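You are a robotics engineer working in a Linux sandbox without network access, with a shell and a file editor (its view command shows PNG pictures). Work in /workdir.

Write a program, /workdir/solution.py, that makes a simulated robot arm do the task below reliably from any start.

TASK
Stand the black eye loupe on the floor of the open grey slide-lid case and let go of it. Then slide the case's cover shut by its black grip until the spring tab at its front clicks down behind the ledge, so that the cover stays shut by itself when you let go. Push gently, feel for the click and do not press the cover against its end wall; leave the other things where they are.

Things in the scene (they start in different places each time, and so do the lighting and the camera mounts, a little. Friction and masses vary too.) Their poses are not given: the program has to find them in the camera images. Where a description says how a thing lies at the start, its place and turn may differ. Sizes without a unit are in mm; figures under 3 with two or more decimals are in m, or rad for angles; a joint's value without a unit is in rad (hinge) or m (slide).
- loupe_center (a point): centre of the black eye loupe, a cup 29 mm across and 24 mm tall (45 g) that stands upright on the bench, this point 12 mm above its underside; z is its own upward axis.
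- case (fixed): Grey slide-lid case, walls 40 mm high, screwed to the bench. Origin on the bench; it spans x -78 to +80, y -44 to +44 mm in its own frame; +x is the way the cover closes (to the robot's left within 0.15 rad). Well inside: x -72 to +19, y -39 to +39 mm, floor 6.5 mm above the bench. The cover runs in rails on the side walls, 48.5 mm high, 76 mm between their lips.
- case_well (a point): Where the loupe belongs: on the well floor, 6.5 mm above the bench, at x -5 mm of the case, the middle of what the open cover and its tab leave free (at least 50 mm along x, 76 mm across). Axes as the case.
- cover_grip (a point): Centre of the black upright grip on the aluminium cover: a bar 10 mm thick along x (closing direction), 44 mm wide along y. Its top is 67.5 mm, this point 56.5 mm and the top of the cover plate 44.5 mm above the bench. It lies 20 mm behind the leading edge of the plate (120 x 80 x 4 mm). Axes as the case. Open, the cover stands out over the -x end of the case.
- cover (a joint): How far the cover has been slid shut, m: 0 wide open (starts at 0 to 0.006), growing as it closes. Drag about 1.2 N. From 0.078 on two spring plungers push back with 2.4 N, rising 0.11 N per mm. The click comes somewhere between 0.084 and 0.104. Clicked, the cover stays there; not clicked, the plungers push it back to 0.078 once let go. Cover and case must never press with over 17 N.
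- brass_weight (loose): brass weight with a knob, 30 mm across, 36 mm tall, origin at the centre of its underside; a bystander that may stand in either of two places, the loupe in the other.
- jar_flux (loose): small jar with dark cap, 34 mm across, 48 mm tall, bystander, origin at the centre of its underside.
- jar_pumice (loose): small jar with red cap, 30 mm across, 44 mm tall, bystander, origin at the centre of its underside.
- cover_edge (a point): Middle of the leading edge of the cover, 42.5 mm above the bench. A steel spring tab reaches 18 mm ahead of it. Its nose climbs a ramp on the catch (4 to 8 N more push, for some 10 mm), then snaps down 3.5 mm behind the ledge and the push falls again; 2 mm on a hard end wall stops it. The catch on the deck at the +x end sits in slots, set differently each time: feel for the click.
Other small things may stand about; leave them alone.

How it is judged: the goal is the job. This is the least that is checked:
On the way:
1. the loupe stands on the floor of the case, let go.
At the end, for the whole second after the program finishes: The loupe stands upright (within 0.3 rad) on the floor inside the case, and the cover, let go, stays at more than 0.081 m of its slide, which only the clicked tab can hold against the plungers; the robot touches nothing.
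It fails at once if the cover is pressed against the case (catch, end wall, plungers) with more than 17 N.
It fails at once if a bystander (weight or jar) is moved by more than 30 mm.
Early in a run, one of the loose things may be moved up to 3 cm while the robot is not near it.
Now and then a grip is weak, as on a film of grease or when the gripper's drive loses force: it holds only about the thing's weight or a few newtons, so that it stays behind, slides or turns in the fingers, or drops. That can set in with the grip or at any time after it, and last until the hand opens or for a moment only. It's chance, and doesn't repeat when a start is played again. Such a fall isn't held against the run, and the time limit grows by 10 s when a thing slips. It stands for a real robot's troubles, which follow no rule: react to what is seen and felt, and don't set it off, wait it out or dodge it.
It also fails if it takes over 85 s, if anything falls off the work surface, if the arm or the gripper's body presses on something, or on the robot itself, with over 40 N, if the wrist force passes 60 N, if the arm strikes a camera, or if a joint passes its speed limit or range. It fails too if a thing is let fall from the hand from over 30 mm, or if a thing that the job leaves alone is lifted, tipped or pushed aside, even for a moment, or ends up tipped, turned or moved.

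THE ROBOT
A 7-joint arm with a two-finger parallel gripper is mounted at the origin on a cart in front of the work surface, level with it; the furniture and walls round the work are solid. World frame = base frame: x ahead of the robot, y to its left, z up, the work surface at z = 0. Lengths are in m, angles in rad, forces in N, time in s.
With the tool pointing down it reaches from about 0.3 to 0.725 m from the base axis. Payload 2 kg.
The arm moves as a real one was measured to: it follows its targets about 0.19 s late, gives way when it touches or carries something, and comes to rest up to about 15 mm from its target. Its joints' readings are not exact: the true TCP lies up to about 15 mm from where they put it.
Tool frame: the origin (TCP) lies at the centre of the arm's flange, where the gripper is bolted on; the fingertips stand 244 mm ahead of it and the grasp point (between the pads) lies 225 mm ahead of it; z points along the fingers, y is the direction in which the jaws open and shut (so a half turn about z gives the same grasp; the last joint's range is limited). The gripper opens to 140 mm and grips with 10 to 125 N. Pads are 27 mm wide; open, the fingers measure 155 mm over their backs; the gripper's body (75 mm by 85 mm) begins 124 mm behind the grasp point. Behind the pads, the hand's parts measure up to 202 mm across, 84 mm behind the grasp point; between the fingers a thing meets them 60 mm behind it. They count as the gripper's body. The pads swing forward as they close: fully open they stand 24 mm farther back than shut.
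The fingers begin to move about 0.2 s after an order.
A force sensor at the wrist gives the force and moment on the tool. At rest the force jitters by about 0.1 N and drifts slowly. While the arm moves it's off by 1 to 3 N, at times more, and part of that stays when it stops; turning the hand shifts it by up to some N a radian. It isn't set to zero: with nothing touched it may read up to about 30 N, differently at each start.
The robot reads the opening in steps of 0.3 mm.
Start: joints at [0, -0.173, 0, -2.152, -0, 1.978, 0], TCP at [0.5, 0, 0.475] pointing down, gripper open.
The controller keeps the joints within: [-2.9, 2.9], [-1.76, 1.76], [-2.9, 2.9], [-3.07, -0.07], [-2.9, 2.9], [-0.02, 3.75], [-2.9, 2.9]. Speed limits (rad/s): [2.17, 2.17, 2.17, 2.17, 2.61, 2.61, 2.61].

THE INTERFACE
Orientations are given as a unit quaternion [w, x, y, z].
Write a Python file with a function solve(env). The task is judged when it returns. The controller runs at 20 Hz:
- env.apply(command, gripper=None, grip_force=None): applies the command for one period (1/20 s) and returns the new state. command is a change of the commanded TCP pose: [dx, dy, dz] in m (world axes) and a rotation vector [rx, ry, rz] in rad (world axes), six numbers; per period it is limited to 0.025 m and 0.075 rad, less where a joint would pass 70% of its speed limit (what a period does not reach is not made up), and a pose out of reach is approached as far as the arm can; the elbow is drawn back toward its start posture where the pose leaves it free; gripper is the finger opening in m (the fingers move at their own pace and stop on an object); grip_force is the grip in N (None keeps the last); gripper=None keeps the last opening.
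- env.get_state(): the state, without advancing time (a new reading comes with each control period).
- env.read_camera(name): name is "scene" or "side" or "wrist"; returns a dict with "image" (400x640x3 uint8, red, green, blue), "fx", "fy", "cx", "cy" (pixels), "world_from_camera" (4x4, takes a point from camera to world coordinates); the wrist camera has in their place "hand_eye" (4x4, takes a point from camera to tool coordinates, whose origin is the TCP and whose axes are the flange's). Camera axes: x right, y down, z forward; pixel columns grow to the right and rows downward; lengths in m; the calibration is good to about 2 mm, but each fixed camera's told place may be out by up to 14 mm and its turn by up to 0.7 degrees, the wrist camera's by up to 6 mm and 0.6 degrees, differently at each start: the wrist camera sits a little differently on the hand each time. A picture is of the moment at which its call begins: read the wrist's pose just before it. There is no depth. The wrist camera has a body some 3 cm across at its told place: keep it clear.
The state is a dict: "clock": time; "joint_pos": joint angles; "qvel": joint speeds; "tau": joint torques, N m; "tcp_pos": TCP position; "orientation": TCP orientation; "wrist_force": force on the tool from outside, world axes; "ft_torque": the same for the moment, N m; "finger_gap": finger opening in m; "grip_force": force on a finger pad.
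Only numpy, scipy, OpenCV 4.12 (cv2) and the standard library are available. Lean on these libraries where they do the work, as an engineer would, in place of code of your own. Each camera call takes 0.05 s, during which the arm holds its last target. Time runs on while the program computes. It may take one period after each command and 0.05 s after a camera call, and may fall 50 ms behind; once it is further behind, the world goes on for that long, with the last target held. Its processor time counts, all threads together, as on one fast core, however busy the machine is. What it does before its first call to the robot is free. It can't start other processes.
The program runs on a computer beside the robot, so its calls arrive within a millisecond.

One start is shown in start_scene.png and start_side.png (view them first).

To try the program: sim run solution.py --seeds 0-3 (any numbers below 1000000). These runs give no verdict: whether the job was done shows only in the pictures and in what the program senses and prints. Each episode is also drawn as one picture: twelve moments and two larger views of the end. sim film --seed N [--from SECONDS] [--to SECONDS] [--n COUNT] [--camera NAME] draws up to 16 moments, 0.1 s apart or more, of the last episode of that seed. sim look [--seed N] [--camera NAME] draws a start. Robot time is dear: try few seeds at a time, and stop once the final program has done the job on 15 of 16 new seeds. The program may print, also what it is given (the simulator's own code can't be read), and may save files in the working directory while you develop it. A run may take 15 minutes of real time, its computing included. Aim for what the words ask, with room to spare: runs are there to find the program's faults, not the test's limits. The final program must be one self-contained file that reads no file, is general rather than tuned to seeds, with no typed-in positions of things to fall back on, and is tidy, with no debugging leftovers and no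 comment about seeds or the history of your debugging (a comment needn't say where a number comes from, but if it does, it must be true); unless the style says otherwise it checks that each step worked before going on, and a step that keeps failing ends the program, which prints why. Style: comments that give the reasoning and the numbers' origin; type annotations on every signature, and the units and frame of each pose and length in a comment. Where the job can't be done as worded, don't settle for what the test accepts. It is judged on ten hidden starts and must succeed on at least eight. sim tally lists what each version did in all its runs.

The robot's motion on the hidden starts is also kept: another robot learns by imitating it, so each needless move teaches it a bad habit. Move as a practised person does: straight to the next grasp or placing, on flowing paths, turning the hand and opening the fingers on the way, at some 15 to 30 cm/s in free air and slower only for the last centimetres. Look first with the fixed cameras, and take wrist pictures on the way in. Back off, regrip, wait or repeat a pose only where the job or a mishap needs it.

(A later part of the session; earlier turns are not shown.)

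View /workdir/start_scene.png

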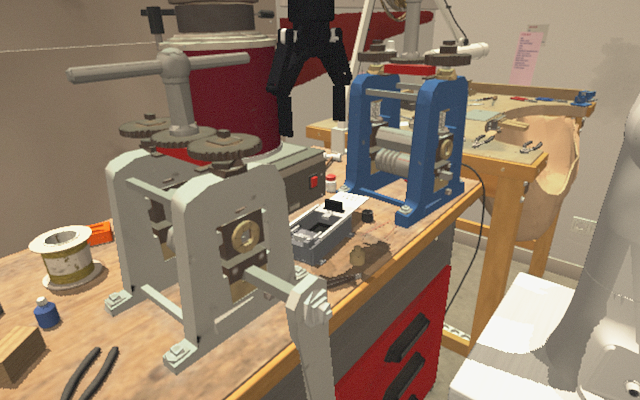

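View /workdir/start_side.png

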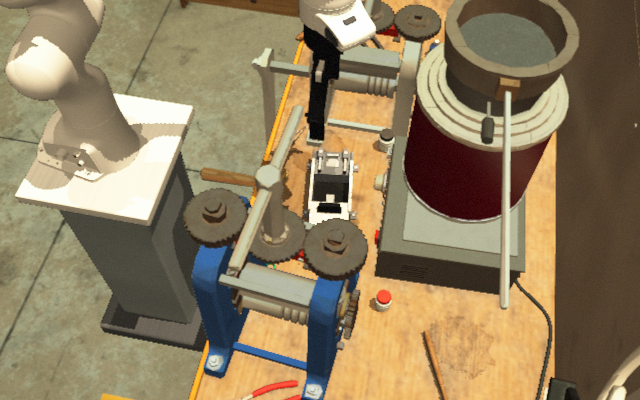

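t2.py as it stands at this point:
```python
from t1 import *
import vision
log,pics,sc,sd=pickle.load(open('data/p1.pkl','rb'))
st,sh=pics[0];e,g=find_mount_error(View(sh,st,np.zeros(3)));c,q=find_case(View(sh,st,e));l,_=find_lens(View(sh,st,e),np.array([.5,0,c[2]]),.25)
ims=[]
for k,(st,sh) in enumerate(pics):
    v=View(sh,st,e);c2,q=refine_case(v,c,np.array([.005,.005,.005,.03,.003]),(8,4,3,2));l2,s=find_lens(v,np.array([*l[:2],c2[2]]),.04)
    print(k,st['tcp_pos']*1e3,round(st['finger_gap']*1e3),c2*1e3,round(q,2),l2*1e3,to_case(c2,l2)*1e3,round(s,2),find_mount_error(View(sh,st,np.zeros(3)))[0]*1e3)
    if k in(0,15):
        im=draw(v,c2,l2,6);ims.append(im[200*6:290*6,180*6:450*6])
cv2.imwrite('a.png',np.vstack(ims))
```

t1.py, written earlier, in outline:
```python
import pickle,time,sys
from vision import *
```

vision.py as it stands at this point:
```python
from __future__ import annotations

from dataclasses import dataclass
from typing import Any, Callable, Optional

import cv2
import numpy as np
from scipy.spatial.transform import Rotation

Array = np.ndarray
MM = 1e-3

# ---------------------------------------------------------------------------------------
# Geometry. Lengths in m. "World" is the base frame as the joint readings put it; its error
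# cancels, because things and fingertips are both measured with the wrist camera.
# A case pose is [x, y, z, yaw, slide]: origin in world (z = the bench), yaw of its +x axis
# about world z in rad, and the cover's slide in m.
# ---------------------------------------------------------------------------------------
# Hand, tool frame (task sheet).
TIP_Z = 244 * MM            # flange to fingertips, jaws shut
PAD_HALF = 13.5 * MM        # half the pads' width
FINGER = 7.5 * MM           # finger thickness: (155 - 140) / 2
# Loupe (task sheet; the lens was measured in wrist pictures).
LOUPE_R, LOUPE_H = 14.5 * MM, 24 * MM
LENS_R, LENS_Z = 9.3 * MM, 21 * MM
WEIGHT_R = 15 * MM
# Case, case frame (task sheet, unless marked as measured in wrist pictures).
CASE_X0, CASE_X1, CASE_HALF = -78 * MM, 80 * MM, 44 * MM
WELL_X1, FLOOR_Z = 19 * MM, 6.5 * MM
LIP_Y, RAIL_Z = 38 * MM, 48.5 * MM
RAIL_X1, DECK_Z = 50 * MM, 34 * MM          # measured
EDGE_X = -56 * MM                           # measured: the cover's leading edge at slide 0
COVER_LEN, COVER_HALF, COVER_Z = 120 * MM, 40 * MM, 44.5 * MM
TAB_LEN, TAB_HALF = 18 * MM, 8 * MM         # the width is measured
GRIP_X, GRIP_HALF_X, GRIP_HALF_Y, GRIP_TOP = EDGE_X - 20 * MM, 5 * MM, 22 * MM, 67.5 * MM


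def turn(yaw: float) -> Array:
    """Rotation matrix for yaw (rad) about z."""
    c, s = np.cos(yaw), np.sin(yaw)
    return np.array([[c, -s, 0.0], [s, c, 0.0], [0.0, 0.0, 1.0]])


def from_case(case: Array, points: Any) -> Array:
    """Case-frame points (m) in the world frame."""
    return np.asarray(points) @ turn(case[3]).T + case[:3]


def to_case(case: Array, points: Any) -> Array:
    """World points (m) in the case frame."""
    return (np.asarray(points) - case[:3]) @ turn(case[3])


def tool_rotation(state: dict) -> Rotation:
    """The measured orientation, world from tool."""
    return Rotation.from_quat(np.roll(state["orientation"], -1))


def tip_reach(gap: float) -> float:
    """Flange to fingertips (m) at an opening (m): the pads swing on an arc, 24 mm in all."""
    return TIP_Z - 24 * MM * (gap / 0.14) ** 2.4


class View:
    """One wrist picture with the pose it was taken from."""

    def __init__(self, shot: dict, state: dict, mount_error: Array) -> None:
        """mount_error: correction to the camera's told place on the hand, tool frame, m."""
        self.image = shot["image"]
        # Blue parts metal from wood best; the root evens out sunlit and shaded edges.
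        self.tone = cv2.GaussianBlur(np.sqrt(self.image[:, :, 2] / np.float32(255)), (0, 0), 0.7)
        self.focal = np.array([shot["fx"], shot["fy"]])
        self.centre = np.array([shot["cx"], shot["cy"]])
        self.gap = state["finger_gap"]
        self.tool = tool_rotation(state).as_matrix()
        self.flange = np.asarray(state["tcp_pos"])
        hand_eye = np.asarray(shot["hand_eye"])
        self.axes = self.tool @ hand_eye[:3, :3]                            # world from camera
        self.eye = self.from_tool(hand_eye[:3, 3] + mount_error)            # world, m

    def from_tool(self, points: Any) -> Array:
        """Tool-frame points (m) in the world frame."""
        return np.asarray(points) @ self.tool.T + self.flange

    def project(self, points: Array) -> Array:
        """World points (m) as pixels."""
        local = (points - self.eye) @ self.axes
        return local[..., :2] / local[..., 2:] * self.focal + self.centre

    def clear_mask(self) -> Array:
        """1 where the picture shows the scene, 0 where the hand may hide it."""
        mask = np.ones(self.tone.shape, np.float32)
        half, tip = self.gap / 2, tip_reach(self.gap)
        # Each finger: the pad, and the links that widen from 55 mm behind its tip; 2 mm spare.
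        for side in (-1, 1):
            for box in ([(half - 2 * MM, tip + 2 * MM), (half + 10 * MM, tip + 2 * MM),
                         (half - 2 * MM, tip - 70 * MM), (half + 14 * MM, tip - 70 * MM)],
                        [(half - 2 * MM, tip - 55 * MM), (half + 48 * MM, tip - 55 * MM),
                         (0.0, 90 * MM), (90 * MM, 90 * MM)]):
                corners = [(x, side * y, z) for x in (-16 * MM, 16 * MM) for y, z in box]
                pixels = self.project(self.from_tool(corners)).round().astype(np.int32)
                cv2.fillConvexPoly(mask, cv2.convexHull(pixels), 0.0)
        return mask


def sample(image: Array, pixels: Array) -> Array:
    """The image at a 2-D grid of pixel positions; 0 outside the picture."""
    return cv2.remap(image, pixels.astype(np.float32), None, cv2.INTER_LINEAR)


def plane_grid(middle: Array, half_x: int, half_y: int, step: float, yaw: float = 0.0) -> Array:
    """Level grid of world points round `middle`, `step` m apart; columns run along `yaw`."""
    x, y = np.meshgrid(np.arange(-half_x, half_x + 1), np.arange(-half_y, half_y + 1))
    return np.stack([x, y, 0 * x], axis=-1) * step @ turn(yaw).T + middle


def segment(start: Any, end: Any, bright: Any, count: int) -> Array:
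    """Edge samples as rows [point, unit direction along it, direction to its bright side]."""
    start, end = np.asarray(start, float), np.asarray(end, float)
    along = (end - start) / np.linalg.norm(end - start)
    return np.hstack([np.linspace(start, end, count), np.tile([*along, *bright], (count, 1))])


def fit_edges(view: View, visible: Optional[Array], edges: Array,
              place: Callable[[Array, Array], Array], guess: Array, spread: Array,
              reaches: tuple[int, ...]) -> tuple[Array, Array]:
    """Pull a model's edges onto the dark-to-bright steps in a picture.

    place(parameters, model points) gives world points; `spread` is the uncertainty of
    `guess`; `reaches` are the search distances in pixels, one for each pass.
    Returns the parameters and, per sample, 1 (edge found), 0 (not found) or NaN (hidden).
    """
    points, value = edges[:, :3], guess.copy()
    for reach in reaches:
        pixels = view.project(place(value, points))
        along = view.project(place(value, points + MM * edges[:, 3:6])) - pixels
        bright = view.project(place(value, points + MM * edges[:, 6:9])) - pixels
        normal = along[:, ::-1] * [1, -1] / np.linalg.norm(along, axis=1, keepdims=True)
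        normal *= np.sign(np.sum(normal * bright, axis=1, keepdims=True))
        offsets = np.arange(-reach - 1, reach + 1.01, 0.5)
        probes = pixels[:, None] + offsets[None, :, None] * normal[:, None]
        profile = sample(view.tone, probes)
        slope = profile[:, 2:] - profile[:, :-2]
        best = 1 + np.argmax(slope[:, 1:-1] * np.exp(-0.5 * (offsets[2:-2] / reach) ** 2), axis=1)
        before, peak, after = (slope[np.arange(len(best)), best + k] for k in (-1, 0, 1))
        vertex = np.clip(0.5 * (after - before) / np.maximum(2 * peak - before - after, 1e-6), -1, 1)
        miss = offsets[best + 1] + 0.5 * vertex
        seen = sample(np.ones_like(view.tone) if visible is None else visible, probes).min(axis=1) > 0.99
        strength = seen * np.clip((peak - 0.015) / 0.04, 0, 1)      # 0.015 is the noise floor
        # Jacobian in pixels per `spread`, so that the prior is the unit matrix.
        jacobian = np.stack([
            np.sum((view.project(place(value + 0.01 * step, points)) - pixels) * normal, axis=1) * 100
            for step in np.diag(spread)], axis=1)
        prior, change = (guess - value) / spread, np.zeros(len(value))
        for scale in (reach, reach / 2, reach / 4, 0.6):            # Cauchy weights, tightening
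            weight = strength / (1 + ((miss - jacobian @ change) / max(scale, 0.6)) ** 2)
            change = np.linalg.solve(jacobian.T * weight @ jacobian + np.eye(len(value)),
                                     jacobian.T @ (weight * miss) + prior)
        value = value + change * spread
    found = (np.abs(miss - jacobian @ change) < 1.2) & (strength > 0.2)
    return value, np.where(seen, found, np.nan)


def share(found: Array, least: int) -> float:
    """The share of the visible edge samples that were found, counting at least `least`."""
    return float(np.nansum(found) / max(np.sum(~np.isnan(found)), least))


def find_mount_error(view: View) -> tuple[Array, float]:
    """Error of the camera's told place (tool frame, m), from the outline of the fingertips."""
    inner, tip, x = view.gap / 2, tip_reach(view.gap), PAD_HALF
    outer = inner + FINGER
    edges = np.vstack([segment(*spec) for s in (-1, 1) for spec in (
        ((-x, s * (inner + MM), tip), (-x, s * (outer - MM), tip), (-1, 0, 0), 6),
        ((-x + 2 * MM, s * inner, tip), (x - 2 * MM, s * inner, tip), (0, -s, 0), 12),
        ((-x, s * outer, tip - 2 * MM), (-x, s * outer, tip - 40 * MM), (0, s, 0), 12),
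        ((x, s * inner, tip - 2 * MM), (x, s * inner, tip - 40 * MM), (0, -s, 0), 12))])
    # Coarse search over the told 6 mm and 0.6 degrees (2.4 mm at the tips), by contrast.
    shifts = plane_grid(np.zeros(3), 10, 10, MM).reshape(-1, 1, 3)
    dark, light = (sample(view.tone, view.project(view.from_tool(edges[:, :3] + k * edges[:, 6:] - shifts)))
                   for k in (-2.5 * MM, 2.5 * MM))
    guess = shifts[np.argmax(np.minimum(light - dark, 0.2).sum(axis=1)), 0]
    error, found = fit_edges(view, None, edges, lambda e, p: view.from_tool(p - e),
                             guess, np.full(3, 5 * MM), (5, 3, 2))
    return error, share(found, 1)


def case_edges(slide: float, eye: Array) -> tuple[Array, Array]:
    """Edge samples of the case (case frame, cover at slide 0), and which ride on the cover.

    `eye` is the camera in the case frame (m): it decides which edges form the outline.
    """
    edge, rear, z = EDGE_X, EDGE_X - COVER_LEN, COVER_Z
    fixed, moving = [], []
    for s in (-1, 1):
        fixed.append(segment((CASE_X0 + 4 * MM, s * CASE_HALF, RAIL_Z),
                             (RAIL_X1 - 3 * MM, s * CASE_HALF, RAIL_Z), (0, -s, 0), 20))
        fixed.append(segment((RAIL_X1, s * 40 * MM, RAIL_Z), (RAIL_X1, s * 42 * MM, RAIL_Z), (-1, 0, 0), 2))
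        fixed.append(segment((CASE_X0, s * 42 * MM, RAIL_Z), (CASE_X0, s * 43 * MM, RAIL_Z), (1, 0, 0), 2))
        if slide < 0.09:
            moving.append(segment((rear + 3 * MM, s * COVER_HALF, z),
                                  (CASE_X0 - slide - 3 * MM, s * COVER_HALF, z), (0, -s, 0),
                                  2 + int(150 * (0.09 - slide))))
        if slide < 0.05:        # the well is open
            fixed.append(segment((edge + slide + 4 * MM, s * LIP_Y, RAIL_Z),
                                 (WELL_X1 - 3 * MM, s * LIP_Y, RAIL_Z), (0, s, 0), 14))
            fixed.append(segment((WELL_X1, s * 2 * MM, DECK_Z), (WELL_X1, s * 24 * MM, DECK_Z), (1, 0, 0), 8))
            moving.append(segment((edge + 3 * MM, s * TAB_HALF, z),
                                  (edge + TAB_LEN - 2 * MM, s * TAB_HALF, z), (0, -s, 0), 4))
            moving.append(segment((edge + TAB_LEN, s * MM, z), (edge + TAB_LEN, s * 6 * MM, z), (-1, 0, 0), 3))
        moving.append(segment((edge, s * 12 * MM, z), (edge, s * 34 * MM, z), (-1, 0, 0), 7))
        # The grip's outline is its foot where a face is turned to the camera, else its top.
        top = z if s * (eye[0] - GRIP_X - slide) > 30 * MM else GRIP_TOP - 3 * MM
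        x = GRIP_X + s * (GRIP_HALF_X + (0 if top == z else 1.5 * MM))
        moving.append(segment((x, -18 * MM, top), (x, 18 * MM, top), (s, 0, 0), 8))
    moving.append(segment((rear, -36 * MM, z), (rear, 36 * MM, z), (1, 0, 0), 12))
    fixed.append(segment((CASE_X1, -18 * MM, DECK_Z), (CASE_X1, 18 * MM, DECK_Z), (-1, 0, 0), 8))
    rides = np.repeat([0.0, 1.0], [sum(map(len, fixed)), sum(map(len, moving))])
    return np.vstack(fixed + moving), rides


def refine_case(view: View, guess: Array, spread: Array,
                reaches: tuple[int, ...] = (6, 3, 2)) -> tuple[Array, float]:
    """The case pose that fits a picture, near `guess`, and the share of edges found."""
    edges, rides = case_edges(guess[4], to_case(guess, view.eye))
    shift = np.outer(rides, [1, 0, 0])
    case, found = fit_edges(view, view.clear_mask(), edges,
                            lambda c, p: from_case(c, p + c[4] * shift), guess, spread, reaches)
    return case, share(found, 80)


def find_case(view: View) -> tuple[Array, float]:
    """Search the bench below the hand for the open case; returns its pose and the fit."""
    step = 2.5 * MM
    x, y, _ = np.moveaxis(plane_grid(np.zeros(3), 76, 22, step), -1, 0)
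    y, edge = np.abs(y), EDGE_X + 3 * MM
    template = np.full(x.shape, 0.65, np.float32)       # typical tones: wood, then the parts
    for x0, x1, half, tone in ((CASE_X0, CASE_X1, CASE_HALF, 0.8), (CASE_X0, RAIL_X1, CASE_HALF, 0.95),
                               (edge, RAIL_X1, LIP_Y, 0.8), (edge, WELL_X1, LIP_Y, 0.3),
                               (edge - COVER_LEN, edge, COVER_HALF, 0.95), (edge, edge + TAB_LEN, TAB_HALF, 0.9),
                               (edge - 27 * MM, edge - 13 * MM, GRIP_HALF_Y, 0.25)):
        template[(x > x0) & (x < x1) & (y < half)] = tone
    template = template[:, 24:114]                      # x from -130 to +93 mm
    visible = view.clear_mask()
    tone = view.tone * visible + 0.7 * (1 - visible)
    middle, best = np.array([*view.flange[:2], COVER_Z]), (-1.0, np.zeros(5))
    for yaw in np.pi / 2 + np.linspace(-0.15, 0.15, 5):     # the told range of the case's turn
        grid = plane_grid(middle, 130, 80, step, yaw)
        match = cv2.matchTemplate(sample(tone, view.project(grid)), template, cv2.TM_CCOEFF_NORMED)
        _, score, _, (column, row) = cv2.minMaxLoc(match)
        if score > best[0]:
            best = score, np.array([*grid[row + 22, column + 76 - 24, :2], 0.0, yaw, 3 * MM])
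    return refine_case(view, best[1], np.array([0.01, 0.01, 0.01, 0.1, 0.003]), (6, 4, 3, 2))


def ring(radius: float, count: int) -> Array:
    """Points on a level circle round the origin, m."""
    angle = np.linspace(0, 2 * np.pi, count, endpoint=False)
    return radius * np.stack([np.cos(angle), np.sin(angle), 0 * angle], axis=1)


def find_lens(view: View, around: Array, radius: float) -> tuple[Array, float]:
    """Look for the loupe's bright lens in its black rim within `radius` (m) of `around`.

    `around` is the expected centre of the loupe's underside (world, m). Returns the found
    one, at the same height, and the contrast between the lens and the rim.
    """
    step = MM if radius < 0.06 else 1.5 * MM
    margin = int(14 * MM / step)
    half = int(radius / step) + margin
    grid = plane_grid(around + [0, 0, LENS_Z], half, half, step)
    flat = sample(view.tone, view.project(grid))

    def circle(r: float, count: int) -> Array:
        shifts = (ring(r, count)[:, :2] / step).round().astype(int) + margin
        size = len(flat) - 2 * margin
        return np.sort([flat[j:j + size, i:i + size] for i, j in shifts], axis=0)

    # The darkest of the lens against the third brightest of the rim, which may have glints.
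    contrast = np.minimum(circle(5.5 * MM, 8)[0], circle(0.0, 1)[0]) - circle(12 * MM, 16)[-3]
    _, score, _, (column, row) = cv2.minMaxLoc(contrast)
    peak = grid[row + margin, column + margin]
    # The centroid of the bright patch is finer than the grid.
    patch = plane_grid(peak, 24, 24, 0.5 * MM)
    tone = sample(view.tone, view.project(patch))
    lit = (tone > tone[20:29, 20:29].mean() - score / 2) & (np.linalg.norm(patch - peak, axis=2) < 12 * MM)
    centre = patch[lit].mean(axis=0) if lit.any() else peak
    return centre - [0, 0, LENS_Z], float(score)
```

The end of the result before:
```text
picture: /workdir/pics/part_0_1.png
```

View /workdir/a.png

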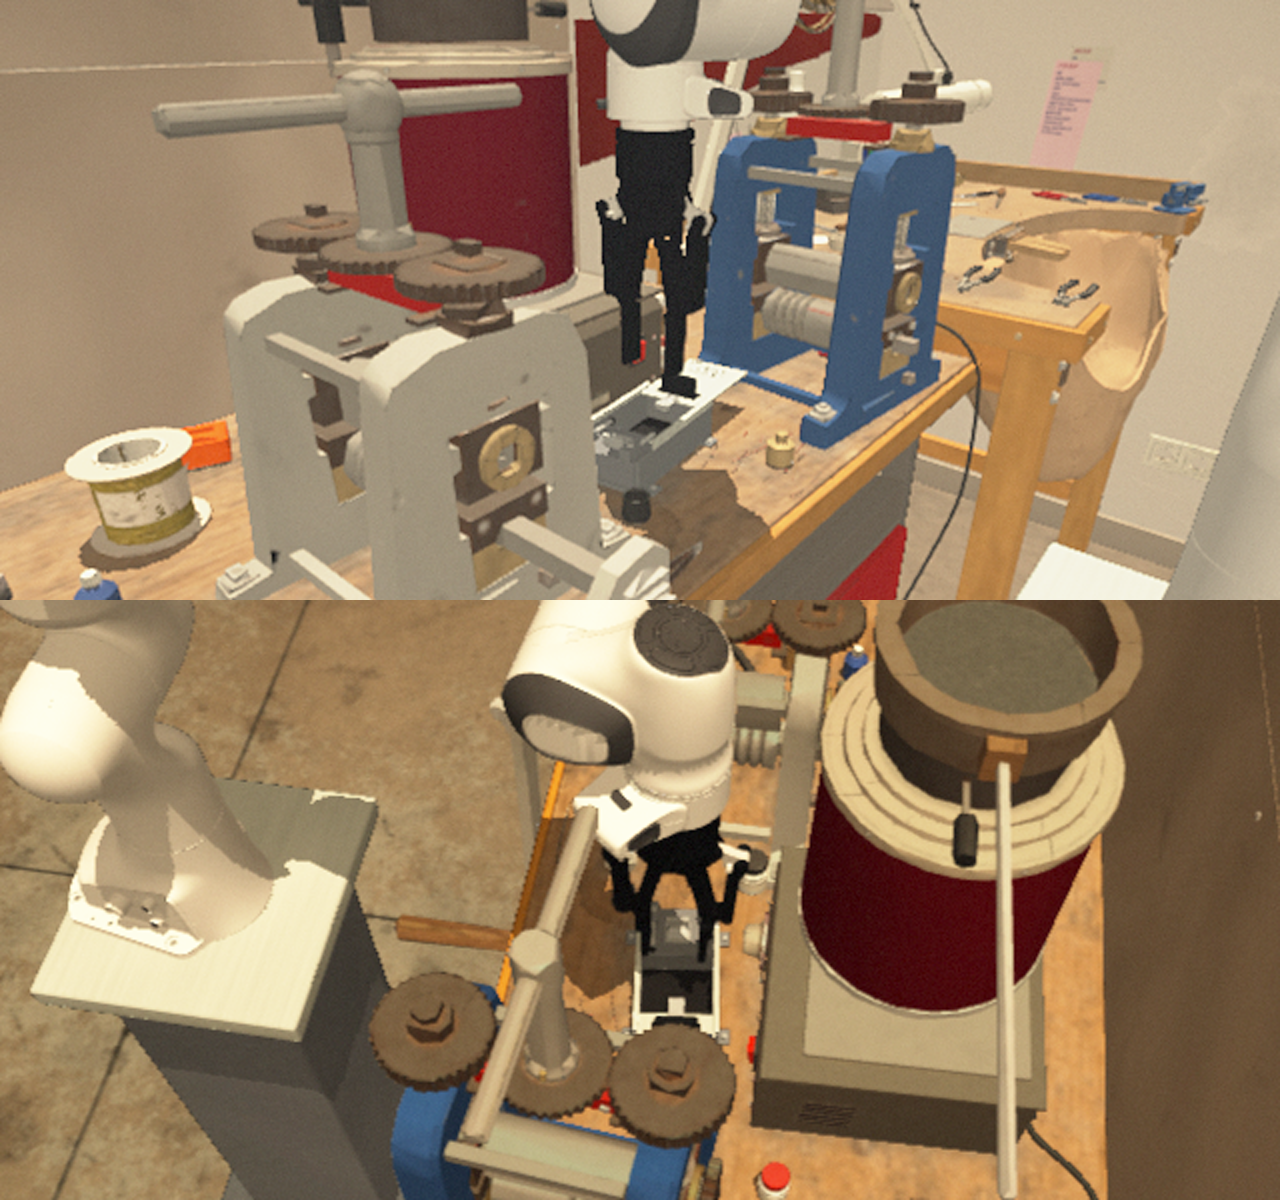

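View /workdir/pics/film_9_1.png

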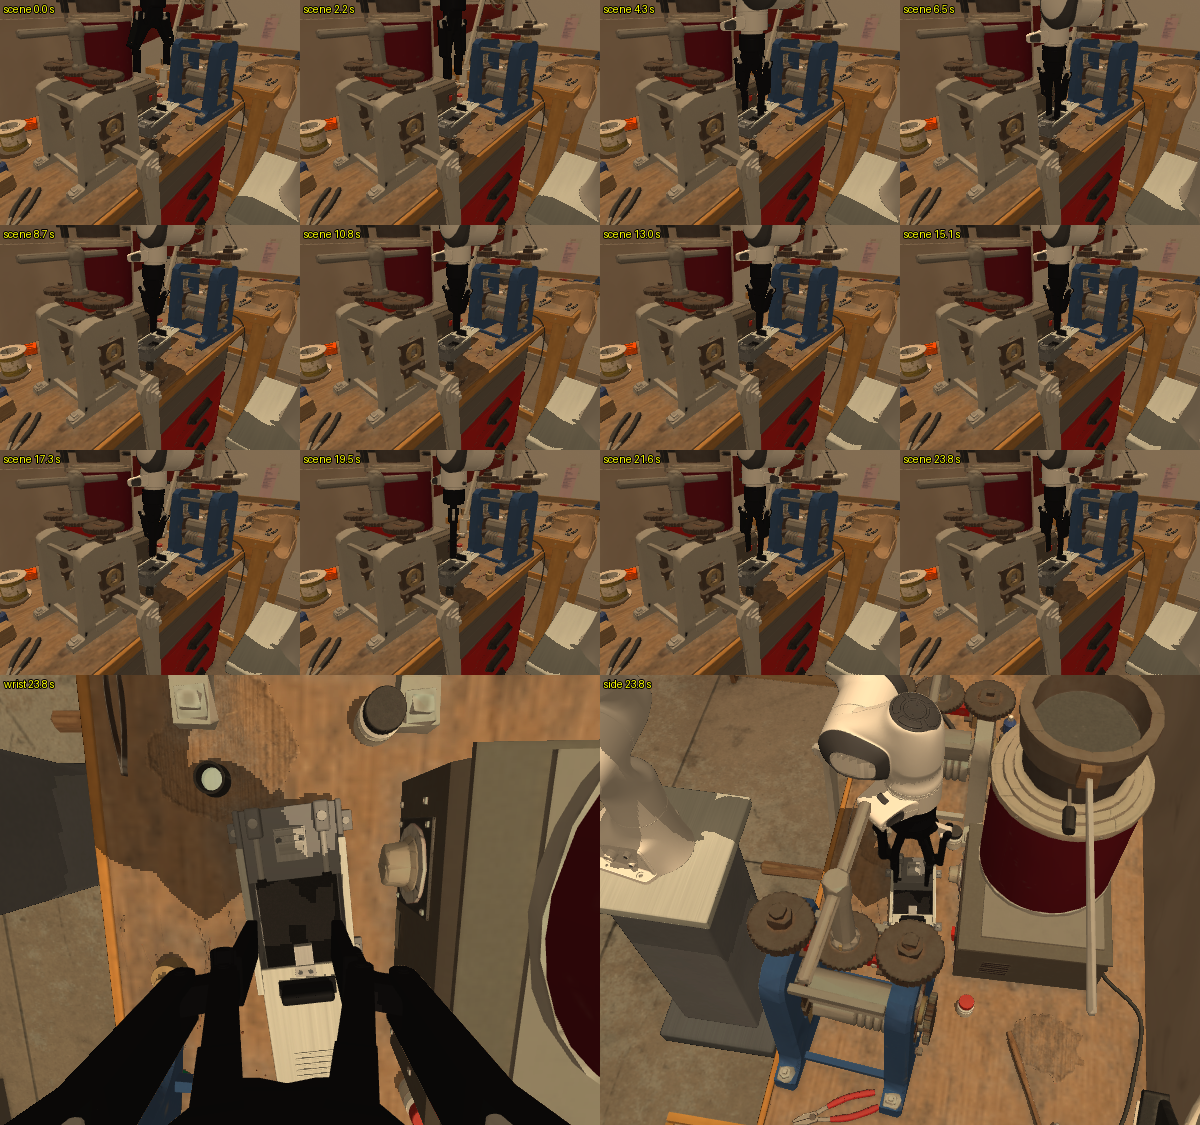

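```bash
cd /workdir; python3 - <<'E'
s=open('vision.py').read()
s=s.replace("LENS_R, LENS_Z = 9.3 * MM, 21 * MM","LENS_Z = 19 * MM")
s=s.replace('''            for step in np.diag(spread)], axis=1)
        prior, change = (guess - value) / spread, np.zeros(len(value))
''','''            for step in np.diag(spread)] + [np.full(len(miss), 0.5)], axis=1)
        # The last unknown is the glare, which moves every edge some 0.5 pixel to its dark side.
        prior, change = np.append((guess - value) / spread, -1.0), np.zeros(len(value) + 1)
''')
s=s.replace("np.eye(len(value)),","np.eye(len(change)),").replace("value = value + change * spread","value = value + change[:-1] * spread")
s=s.replace('''def find_lens(view: View, around: Array, radius: float) -> tuple[Array, float]:''','''def find_lens(view: View, around: Array, radius: float,
              case: Optional[Array] = None) -> tuple[Array, float]:''')
s=s.replace('''one, at the same height, and the contrast between the lens and the rim.
''','''one, at the same height, and the contrast between the lens and the rim. With `case`
    given, the case is passed over: its bright tab in the dark well looks much the same.
''')
s=s.replace('''    _, score, _, (column, row) = cv2.minMaxLoc(contrast)
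''','''    if case is not None:
        contrast[behind_case(view, case, grid[margin:-margin, margin:-margin], 0.0)] = 0
    _, score, _, (column, row) = cv2.minMaxLoc(contrast)
''')
s=s.replace('''def ring(''','''def box_distance(points: Array, x0: float, x1: float, half: float) -> Array:
    """Level distance (m, negative inside) from case-frame points to a box on the x axis."""
    dx = np.maximum(x0 - points[..., 0], points[..., 0] - x1)
    dy = np.abs(points[..., 1]) - half
    return np.hypot(np.maximum(dx, 0), np.maximum(dy, 0)) + np.minimum(np.maximum(dx, dy), 0)


def case_distance(case: Array, points: Array) -> Array:
    """Level distance (m) from world points to the case and the overhang of its cover."""
    local = to_case(case, points)
    return np.minimum(box_distance(local, CASE_X0, CASE_X1, CASE_HALF),
                      box_distance(local, EDGE_X - COVER_LEN + case[4], 0.0, COVER_HALF))


def along_sight(view: View, points: Array, height: float) -> Array:
    """Where the lines of sight through world points (m) cross a world height (m)."""
    rays = points - view.eye
    return view.eye + rays * (height - view.eye[2]) / rays[..., 2:]


def behind_case(view: View, case: Array, points: Array, margin: float) -> Array:
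    """Whether the camera sees the case, grown by `margin` (m), in the place of world points."""
    top, foot = (along_sight(view, points, case[2] + z) for z in (COVER_Z, 0.0))
    return ((case_distance(case, top) < margin)
            | (box_distance(to_case(case, foot), CASE_X0, CASE_X1, CASE_HALF) < margin))


def ring(''')
s+='''

MAP_STEP, MAP_HALF = 1.5 * MM, 52           # the clutter map reaches 78 mm from the loupe


def map_clutter(view: View, case: Array, loupe: Array) -> Callable[[Array], Array]:
    """A function from world points (m) near the loupe to their level distance (m) from
    whatever stands there besides the case: anything not wood-coloured, and the weight."""
    middle = loupe + [0, 0, 15 * MM]                    # half way up typical clutter
    grid = plane_grid(middle, MAP_HALF, MAP_HALF, MAP_STEP)
    pixels = view.project(grid)
    colour = cv2.GaussianBlur(sample(view.image, pixels).astype(np.float32), (0, 0), 1.0)
    # The loupe's own outline, from its foot to its top, is no obstacle.
    own = np.minimum(*(np.linalg.norm((along_sight(view, grid, loupe[2] + z) - loupe)[..., :2], axis=2)
                       for z in (4 * MM, LOUPE_H))) < LOUPE_R + 3 * MM
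    known = ~own & ~behind_case(view, case, grid, 3 * MM) & (sample(view.clear_mask(), pixels) > 0.99)
    # Wood is warm in sun and shade alike; paint and steel are much less so.
    warmth = (colour[..., 0] - colour[..., 2]) / (colour[..., 0] + colour[..., 2] + 10)
    taken = known & (warmth < 0.5 * np.percentile(warmth[known], 65))
    taken = cv2.morphologyEx(taken.astype(np.uint8), cv2.MORPH_OPEN, np.ones((3, 3), np.uint8))
    # Brass is as warm as wood, but yellower: look for a disc that differs so from its border.
    yellow = np.clip((colour[..., 1] - colour[..., 2]) / (np.abs(colour[..., 0] - colour[..., 2]) + 10), 0, 1)
    yellow[~known | (taken > 0)] = np.median(yellow[known])
    radius = np.linalg.norm(plane_grid(np.zeros(3), 14, 14, MAP_STEP), axis=2)
    disc, border = radius < WEIGHT_R - MM, (radius > WEIGHT_R + MM) & (radius < WEIGHT_R + 6 * MM)
    kernel = (disc / disc.sum() - border / border.sum()).astype(np.float32)
    _, score, _, centre = cv2.minMaxLoc(cv2.filter2D(yellow, -1, kernel))
    if score > 0.07:
        cv2.circle(taken, centre, round((WEIGHT_R + 3 * MM) / MAP_STEP), 1, -1)
    free = np.minimum(cv2.distanceTransform(1 - taken, cv2.DIST_L2, 5) * MAP_STEP, 0.1)
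    DBG.append((colour,taken,score))

    def distance(points: Array) -> Array:
        cell = np.clip(((points - middle)[..., :2] / MAP_STEP).round().astype(int) + MAP_HALF, 0, 2 * MAP_HALF)
        return free[cell[..., 1], cell[..., 0]]

    return distance
DBG=[]
'''
open('vision.py','w').write(s)
E
sed -i 's/c\[2\]\]),.25)/c[2]]),.25,c)/' t1.py t2.py
python3 t1.py | awk 'NR%5==0 || NR>55'; python3 t2.py | awk 'NR==1||NR>9'
cat > t3.py <<'E'
from t1 import *
ims=[]
for n,sh,st in items:
    e,g=find_mount_error(View(sh,st,np.zeros(3)));v=View(sh,st,e)
    c,q=find_case(v);l,sc=find_lens(v,np.array([.5,0,c[2]]),.25,c)
    map_clutter(v,c,l);col,tk,s=DBG[-1]
    im=cv2.resize(col[:,:,::-1].astype(np.uint8),None,fx=2,fy=2)
    cs,_=cv2.findContours(tk,cv2.RETR_LIST,1);cv2.drawContours(im,[k*2 for k in cs],-1,(0,0,255))
    cv2.putText(im,f'{n} {s:.2f} {sc:.2f}',(2,14),0,.5,(0,255,0),2);ims.append(im)
cv2.imwrite('a.png',np.vstack([np.hstack(ims[i:i+8]) for i in range(0,56,8)]))
E
python3 t3.py
```

View /workdir/a.png

```text
p4 [ 0.1  2.  -6.4] 0.9 [ 556.4  -58.8    8.5 1446.3    4.1] 0.9 [461.3  79.1] [125.  111.5] 0.24 [16.2 44.8 78.5]
11 [-5.8  3.8 -3.1] 0.96 [ 525.7    7.9    3.8 1422.2   -0.2] 0.95 [654.3 -13.7] [  -2.3 -130.4] 0.03 [13.7 33.4 84.6]
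16 [-4.5  0.7  1.9] 0.87 [ 545.1  -98.5    6.6 1518.1    1. ] 0.95 [466.5  -0.3] [94.  83.7] 0.41 [19.1 34.6 59.2]
21 [0.9 2.2 0.5] 1.0 [ 556.9  -14.6    4.8 1444.     2.6] 0.91 [452.4 -53.3] [-51.6  98.7] 0.34 [12.5 28.5 52.9]
26 [-5.9 -0.2  0.2] 0.94 [ 544.   -94.3    6.6 1623.5    4.4] 0.84 [456.8 -60.9] [37.9 85.3] 0.32 [12.2 28.6 68.6]
31 [ 1.9  5.9 -1. ] 0.98 [ 527.   -77.5    5.7 1551.5    2. ] 0.9 [469.5  42.9] [119.2  59.8] 0.39 [12.  30.4 67.6]
36 [ 0.2  3.7 -4.3] 1.0 [ 519.6  -93.4    5.6 1539.5    2.8] 0.87 [476.8  57.1] [149.   47.5] 0.35 [10.6 38.2 61.7]
41 [1.7 1.6 3.9] 1.0 [ 559.4   16.8    6.  1665.4    2.6] 0.92 [479.4 -62.8] [-71.7  87.1] 0.47 [12.1 30.8 68. ]
46 [ 3.2  1.1 -0.8] 0.92 [ 521.4  -71.2    5.4 1607.8    3.3] 0.9 [464.1  54.4] [127.6  52.6] 0.38 [11.6 28.6 67.5]
51 [ 0.9 -0.6 -5.9] 1.0 [ 563.6   -7.6    3.5 1485.5    2.3] 0.97 [ 447.9 -149.7] [-151.4  103.1] 0.37 [13.4 29.2 91.8]
56 [ 2.9  3.3 -3.1] 0.88 [ 539.4  -63.6    5.  1630.3    1.3] 0.92 [478.   54.4] [121.5  54.3] 0.32 [12.1 34.6 56.9]
57 [2.  0.9 2.9] 0.99 [ 516.3    2.     3.7 1513.9    3.3] 0.91 [ 465.6 -183.7] [-188.2   40.1] 0.14 [12.6 28.7 63.2]
[  -1.     1.1   -1.2  528.4  -45.9    5.6 1545.2    1.9] [ 2.9  2.2  2.8 21.1 40.   1.4 89.1  1.7]
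0 [500.2   0.  475.6] 140 [ 549.6  -55.1    6.  1706.6    0.4] 0.94 [452.7  54.3   6. ] [121.5  81.2  -0. ] 0.43 [-3.5 -2.5  0.1]
9 [493.8  12.1 444. ] 60 [ 549.5  -53.6    6.4 1707.3    0.5] 0.86 [452.4  55.1   6.4] [120.9  81.3  -0. ] 0.44 [-3.7 -2.7 -0.3]
10 [483.4  25.9 404. ] 60 [ 549.2  -51.6    6.2 1708.3    0.2] 0.91 [452.2  56.2   6.2] [120.1  81.2   0. ] 0.45 [-4.  -2.7 -0.9]
11 [474.3  37.  371.5] 60 [ 549.2  -50.3    5.1 1708.     0.2] 0.86 [452.3  57.7   5.1] [120.2  81.2  -0. ] 0.44 [-3.9 -2.7 -0.8]
12 [471.6  40.  362.3] 60 [ 549.1  -49.9    4.9 1708.5    0.1] 0.84 [452.1  58.1   4.9] [120.3  81.2   0. ] 0.41 [-3.8 -2.6 -0.5]
13 [471.7  40.  362.3] 60 [ 549.1  -49.9    5.  1707.6    0.1] 0.85 [452.2  58.    5. ] [120.1  81.3  -0. ] 0.41 [-4.  -2.7 -0.9]
14 [471.7  40.  362.3] 60 [ 549.   -49.8    5.1 1708.2    0. ] 0.85 [452.2  58.    5.1] [120.1  81.2  -0. ] 0.41 [-3.9 -2.7 -0.6]
15 [461.6  47.2 299.4] 60 [ 547.9  -48.1    5.7 1710.5    0. ] 0.93 [451.   59.2   5.7] [119.7  81.   -0. ] 0.48 [-3.8 -2.6 -0.4]
16 [537.4 -48.6 339. ] 30 [ 547.6  -50.9    3.4 1707.8   -0.4] 0.9 [466.4  95.6   3.4] [156.2  60.5  -0. ] 0.0 [-3.8 -2.6 -0.6]
17 [537.4 -48.8 334.8] 0 [ 547.6  -50.8    3.2 1707.6   -0.4] 0.94 [432.8  13.9   3.2] [ 79.8 104.9  -0. ] 0.0 [-4.1 -2.6  0.1]
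18 [536.8 -88.1 334.8] 0 [ 547.2  -51.     1.4 1707.1   -0.9] 0.93 [468.1  94.6   1.4] [155.   58.5   0. ] 0.05 [12.7  1.9 -0.6]
19 [541.4 -53.1 334.8] 0 [ 547.5  -50.8    3.  1707.8   -0.5] 0.96 [424.  32.   3.] [ 98.9 111.1  -0. ] -0.0 [-3.8 -2.6  0.3]
20 [541.5 -52.4 334.8] 50 [ 548.8  -59.5    2.9 1707.4    7.9] 0.87 [413.   61.9   2.9] [138.8 118.   -0. ] 0.0 [-3.5 -2.6 -0.3]
21 [541.6 -55.5 335.4] 50 [ 547.6  -55.6    4.3 1711.2    4.1] 0.81 [473.1  44.8   4.3] [109.9  59.7  -0. ] 0.44 [-3.7 -2.7 -0.4]
22 [542.3 -59.2 340.1] 50 [ 547.3  -52.     3.  1708.4   -0. ] 0.9 [473.3  46.5   3. ] [107.7  59.8  -0. ] 0.49 [ 4.4 -1.9  2.5]
23 [542.1 -61.2 343.3] 50 [ 547.2  -52.4    0.8 1702.6    0.2] 0.93 [473.8  47.2   0.8] [108.4  59.6   0. ] 0.5 [-3.9 -2.6 -1.6]
24 [542.1 -61.2 343.5] 50 [ 547.2  -52.4    1.  1703.2    0.2] 0.91 [473.9  47.2   1. ] [108.4  59.5  -0. ] 0.5 [-3.6 -2.6 -0.7]
25 [542.1 -61.2 343.5] 50 [ 547.2  -52.4    0.9 1702.7    0.2] 0.95 [473.8  47.3   0.9] [108.5  59.6   0. ] 0.5 [-3.6 -2.6 -0.8]
```

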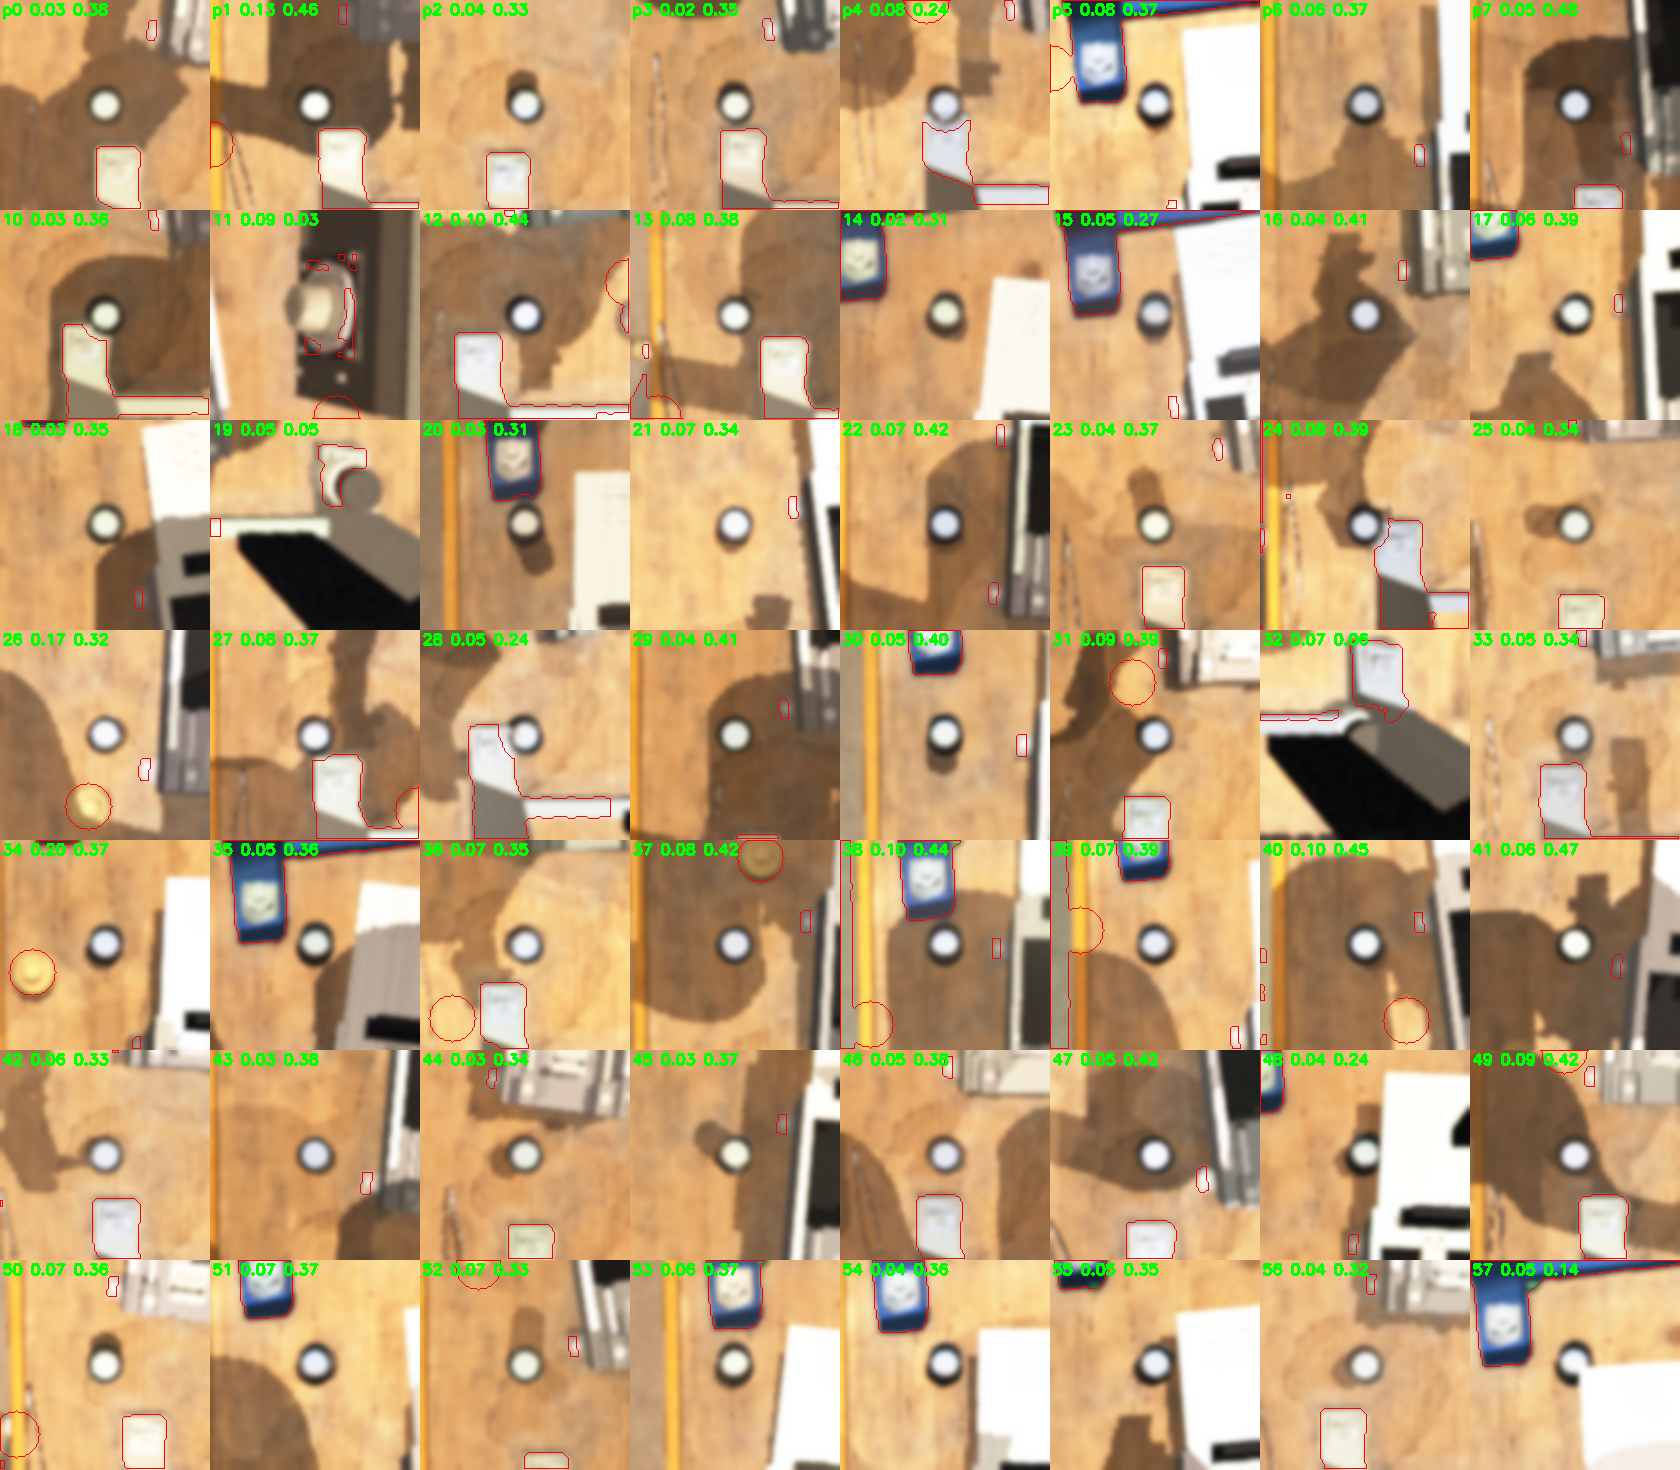

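```bash
cd /workdir; python3 - <<'E'
s=open('vision.py').read()
s=s.replace("EDGE_X = -56 * MM ","EDGE_X = -57 * MM ")
a=s.index("    def circle(r");b=s.index("    # The darkest of the lens")
s=s[:a]+s[b:]
s=s.replace('''    contrast = np.minimum(circle(5.5 * MM, 8)[0], circle(0.0, 1)[0]) - circle(12 * MM, 16)[-3]
''','''    lens = np.minimum(on_ring(flat, 5.5 * MM / step, 8, margin).min(axis=0), on_ring(flat, 0, 1, margin)[0])
    contrast = lens - np.sort(on_ring(flat, 12 * MM / step, 16, margin), axis=0)[-3]
''')
s=s.replace('''def find_lens(''','''def on_ring(image: Array, radius: float, count: int, margin: int) -> Array:
    """For each pixel `margin` or more inside a square image, `count` values on a circle round it."""
    size = len(image) - 2 * margin
    shifts = ring(radius, count)[:, :2].round().astype(int) + margin
    return np.stack([image[j:j + size, i:i + size] for i, j in shifts])


def find_lens(''')
a=s.index("    radius = np.linalg.norm(plane_grid(np.zeros(3), 14");b=s.index("        cv2.circle(taken")
s=s[:a]+'''    yellow = np.pad(yellow, 14, mode="edge")
    rim = on_ring(yellow, 11 * MM / MAP_STEP, 16, 14) - on_ring(yellow, 20 * MM / MAP_STEP, 16, 14)
    _, score, _, centre = cv2.minMaxLoc(np.sort(rim, axis=0)[3:8].mean(axis=0))     # nearly all round
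    if score > 0.05:
'''+s[b:]
open('vision.py','w').write(s)
E
cat > t4.py <<'E'
from t1 import *
ims=[]
for n,sh,st in items:
    e,g=find_mount_error(View(sh,st,np.zeros(3)));v=View(sh,st,e)
    c,q=find_case(v);l,sc=find_lens(v,np.array([.5,0,c[2]]),.25,c)
    map_clutter(v,c,l);s0=DBG[-1][2]
    map_clutter(v,c,np.array([.46,-.12 if l[1]>-.035 and sc>.1 else .04,c[2]]));col,tk,s=DBG[-1]
    im=cv2.resize(col[:,:,::-1].astype(np.uint8),None,fx=2,fy=2)
    cs,_=cv2.findContours(tk,cv2.RETR_LIST,1);cv2.drawContours(im,[k*2 for k in cs],-1,(0,0,255))
    cv2.putText(im,f'{n} {s:.2f} {s0:.2f}',(2,14),0,.5,(0,255,0),2);ims.append(im)
cv2.imwrite('a.png',np.vstack([np.hstack(ims[i:i+8]) for i in range(0,56,8)]))
E
python3 t4.py
```

View /workdir/a.png

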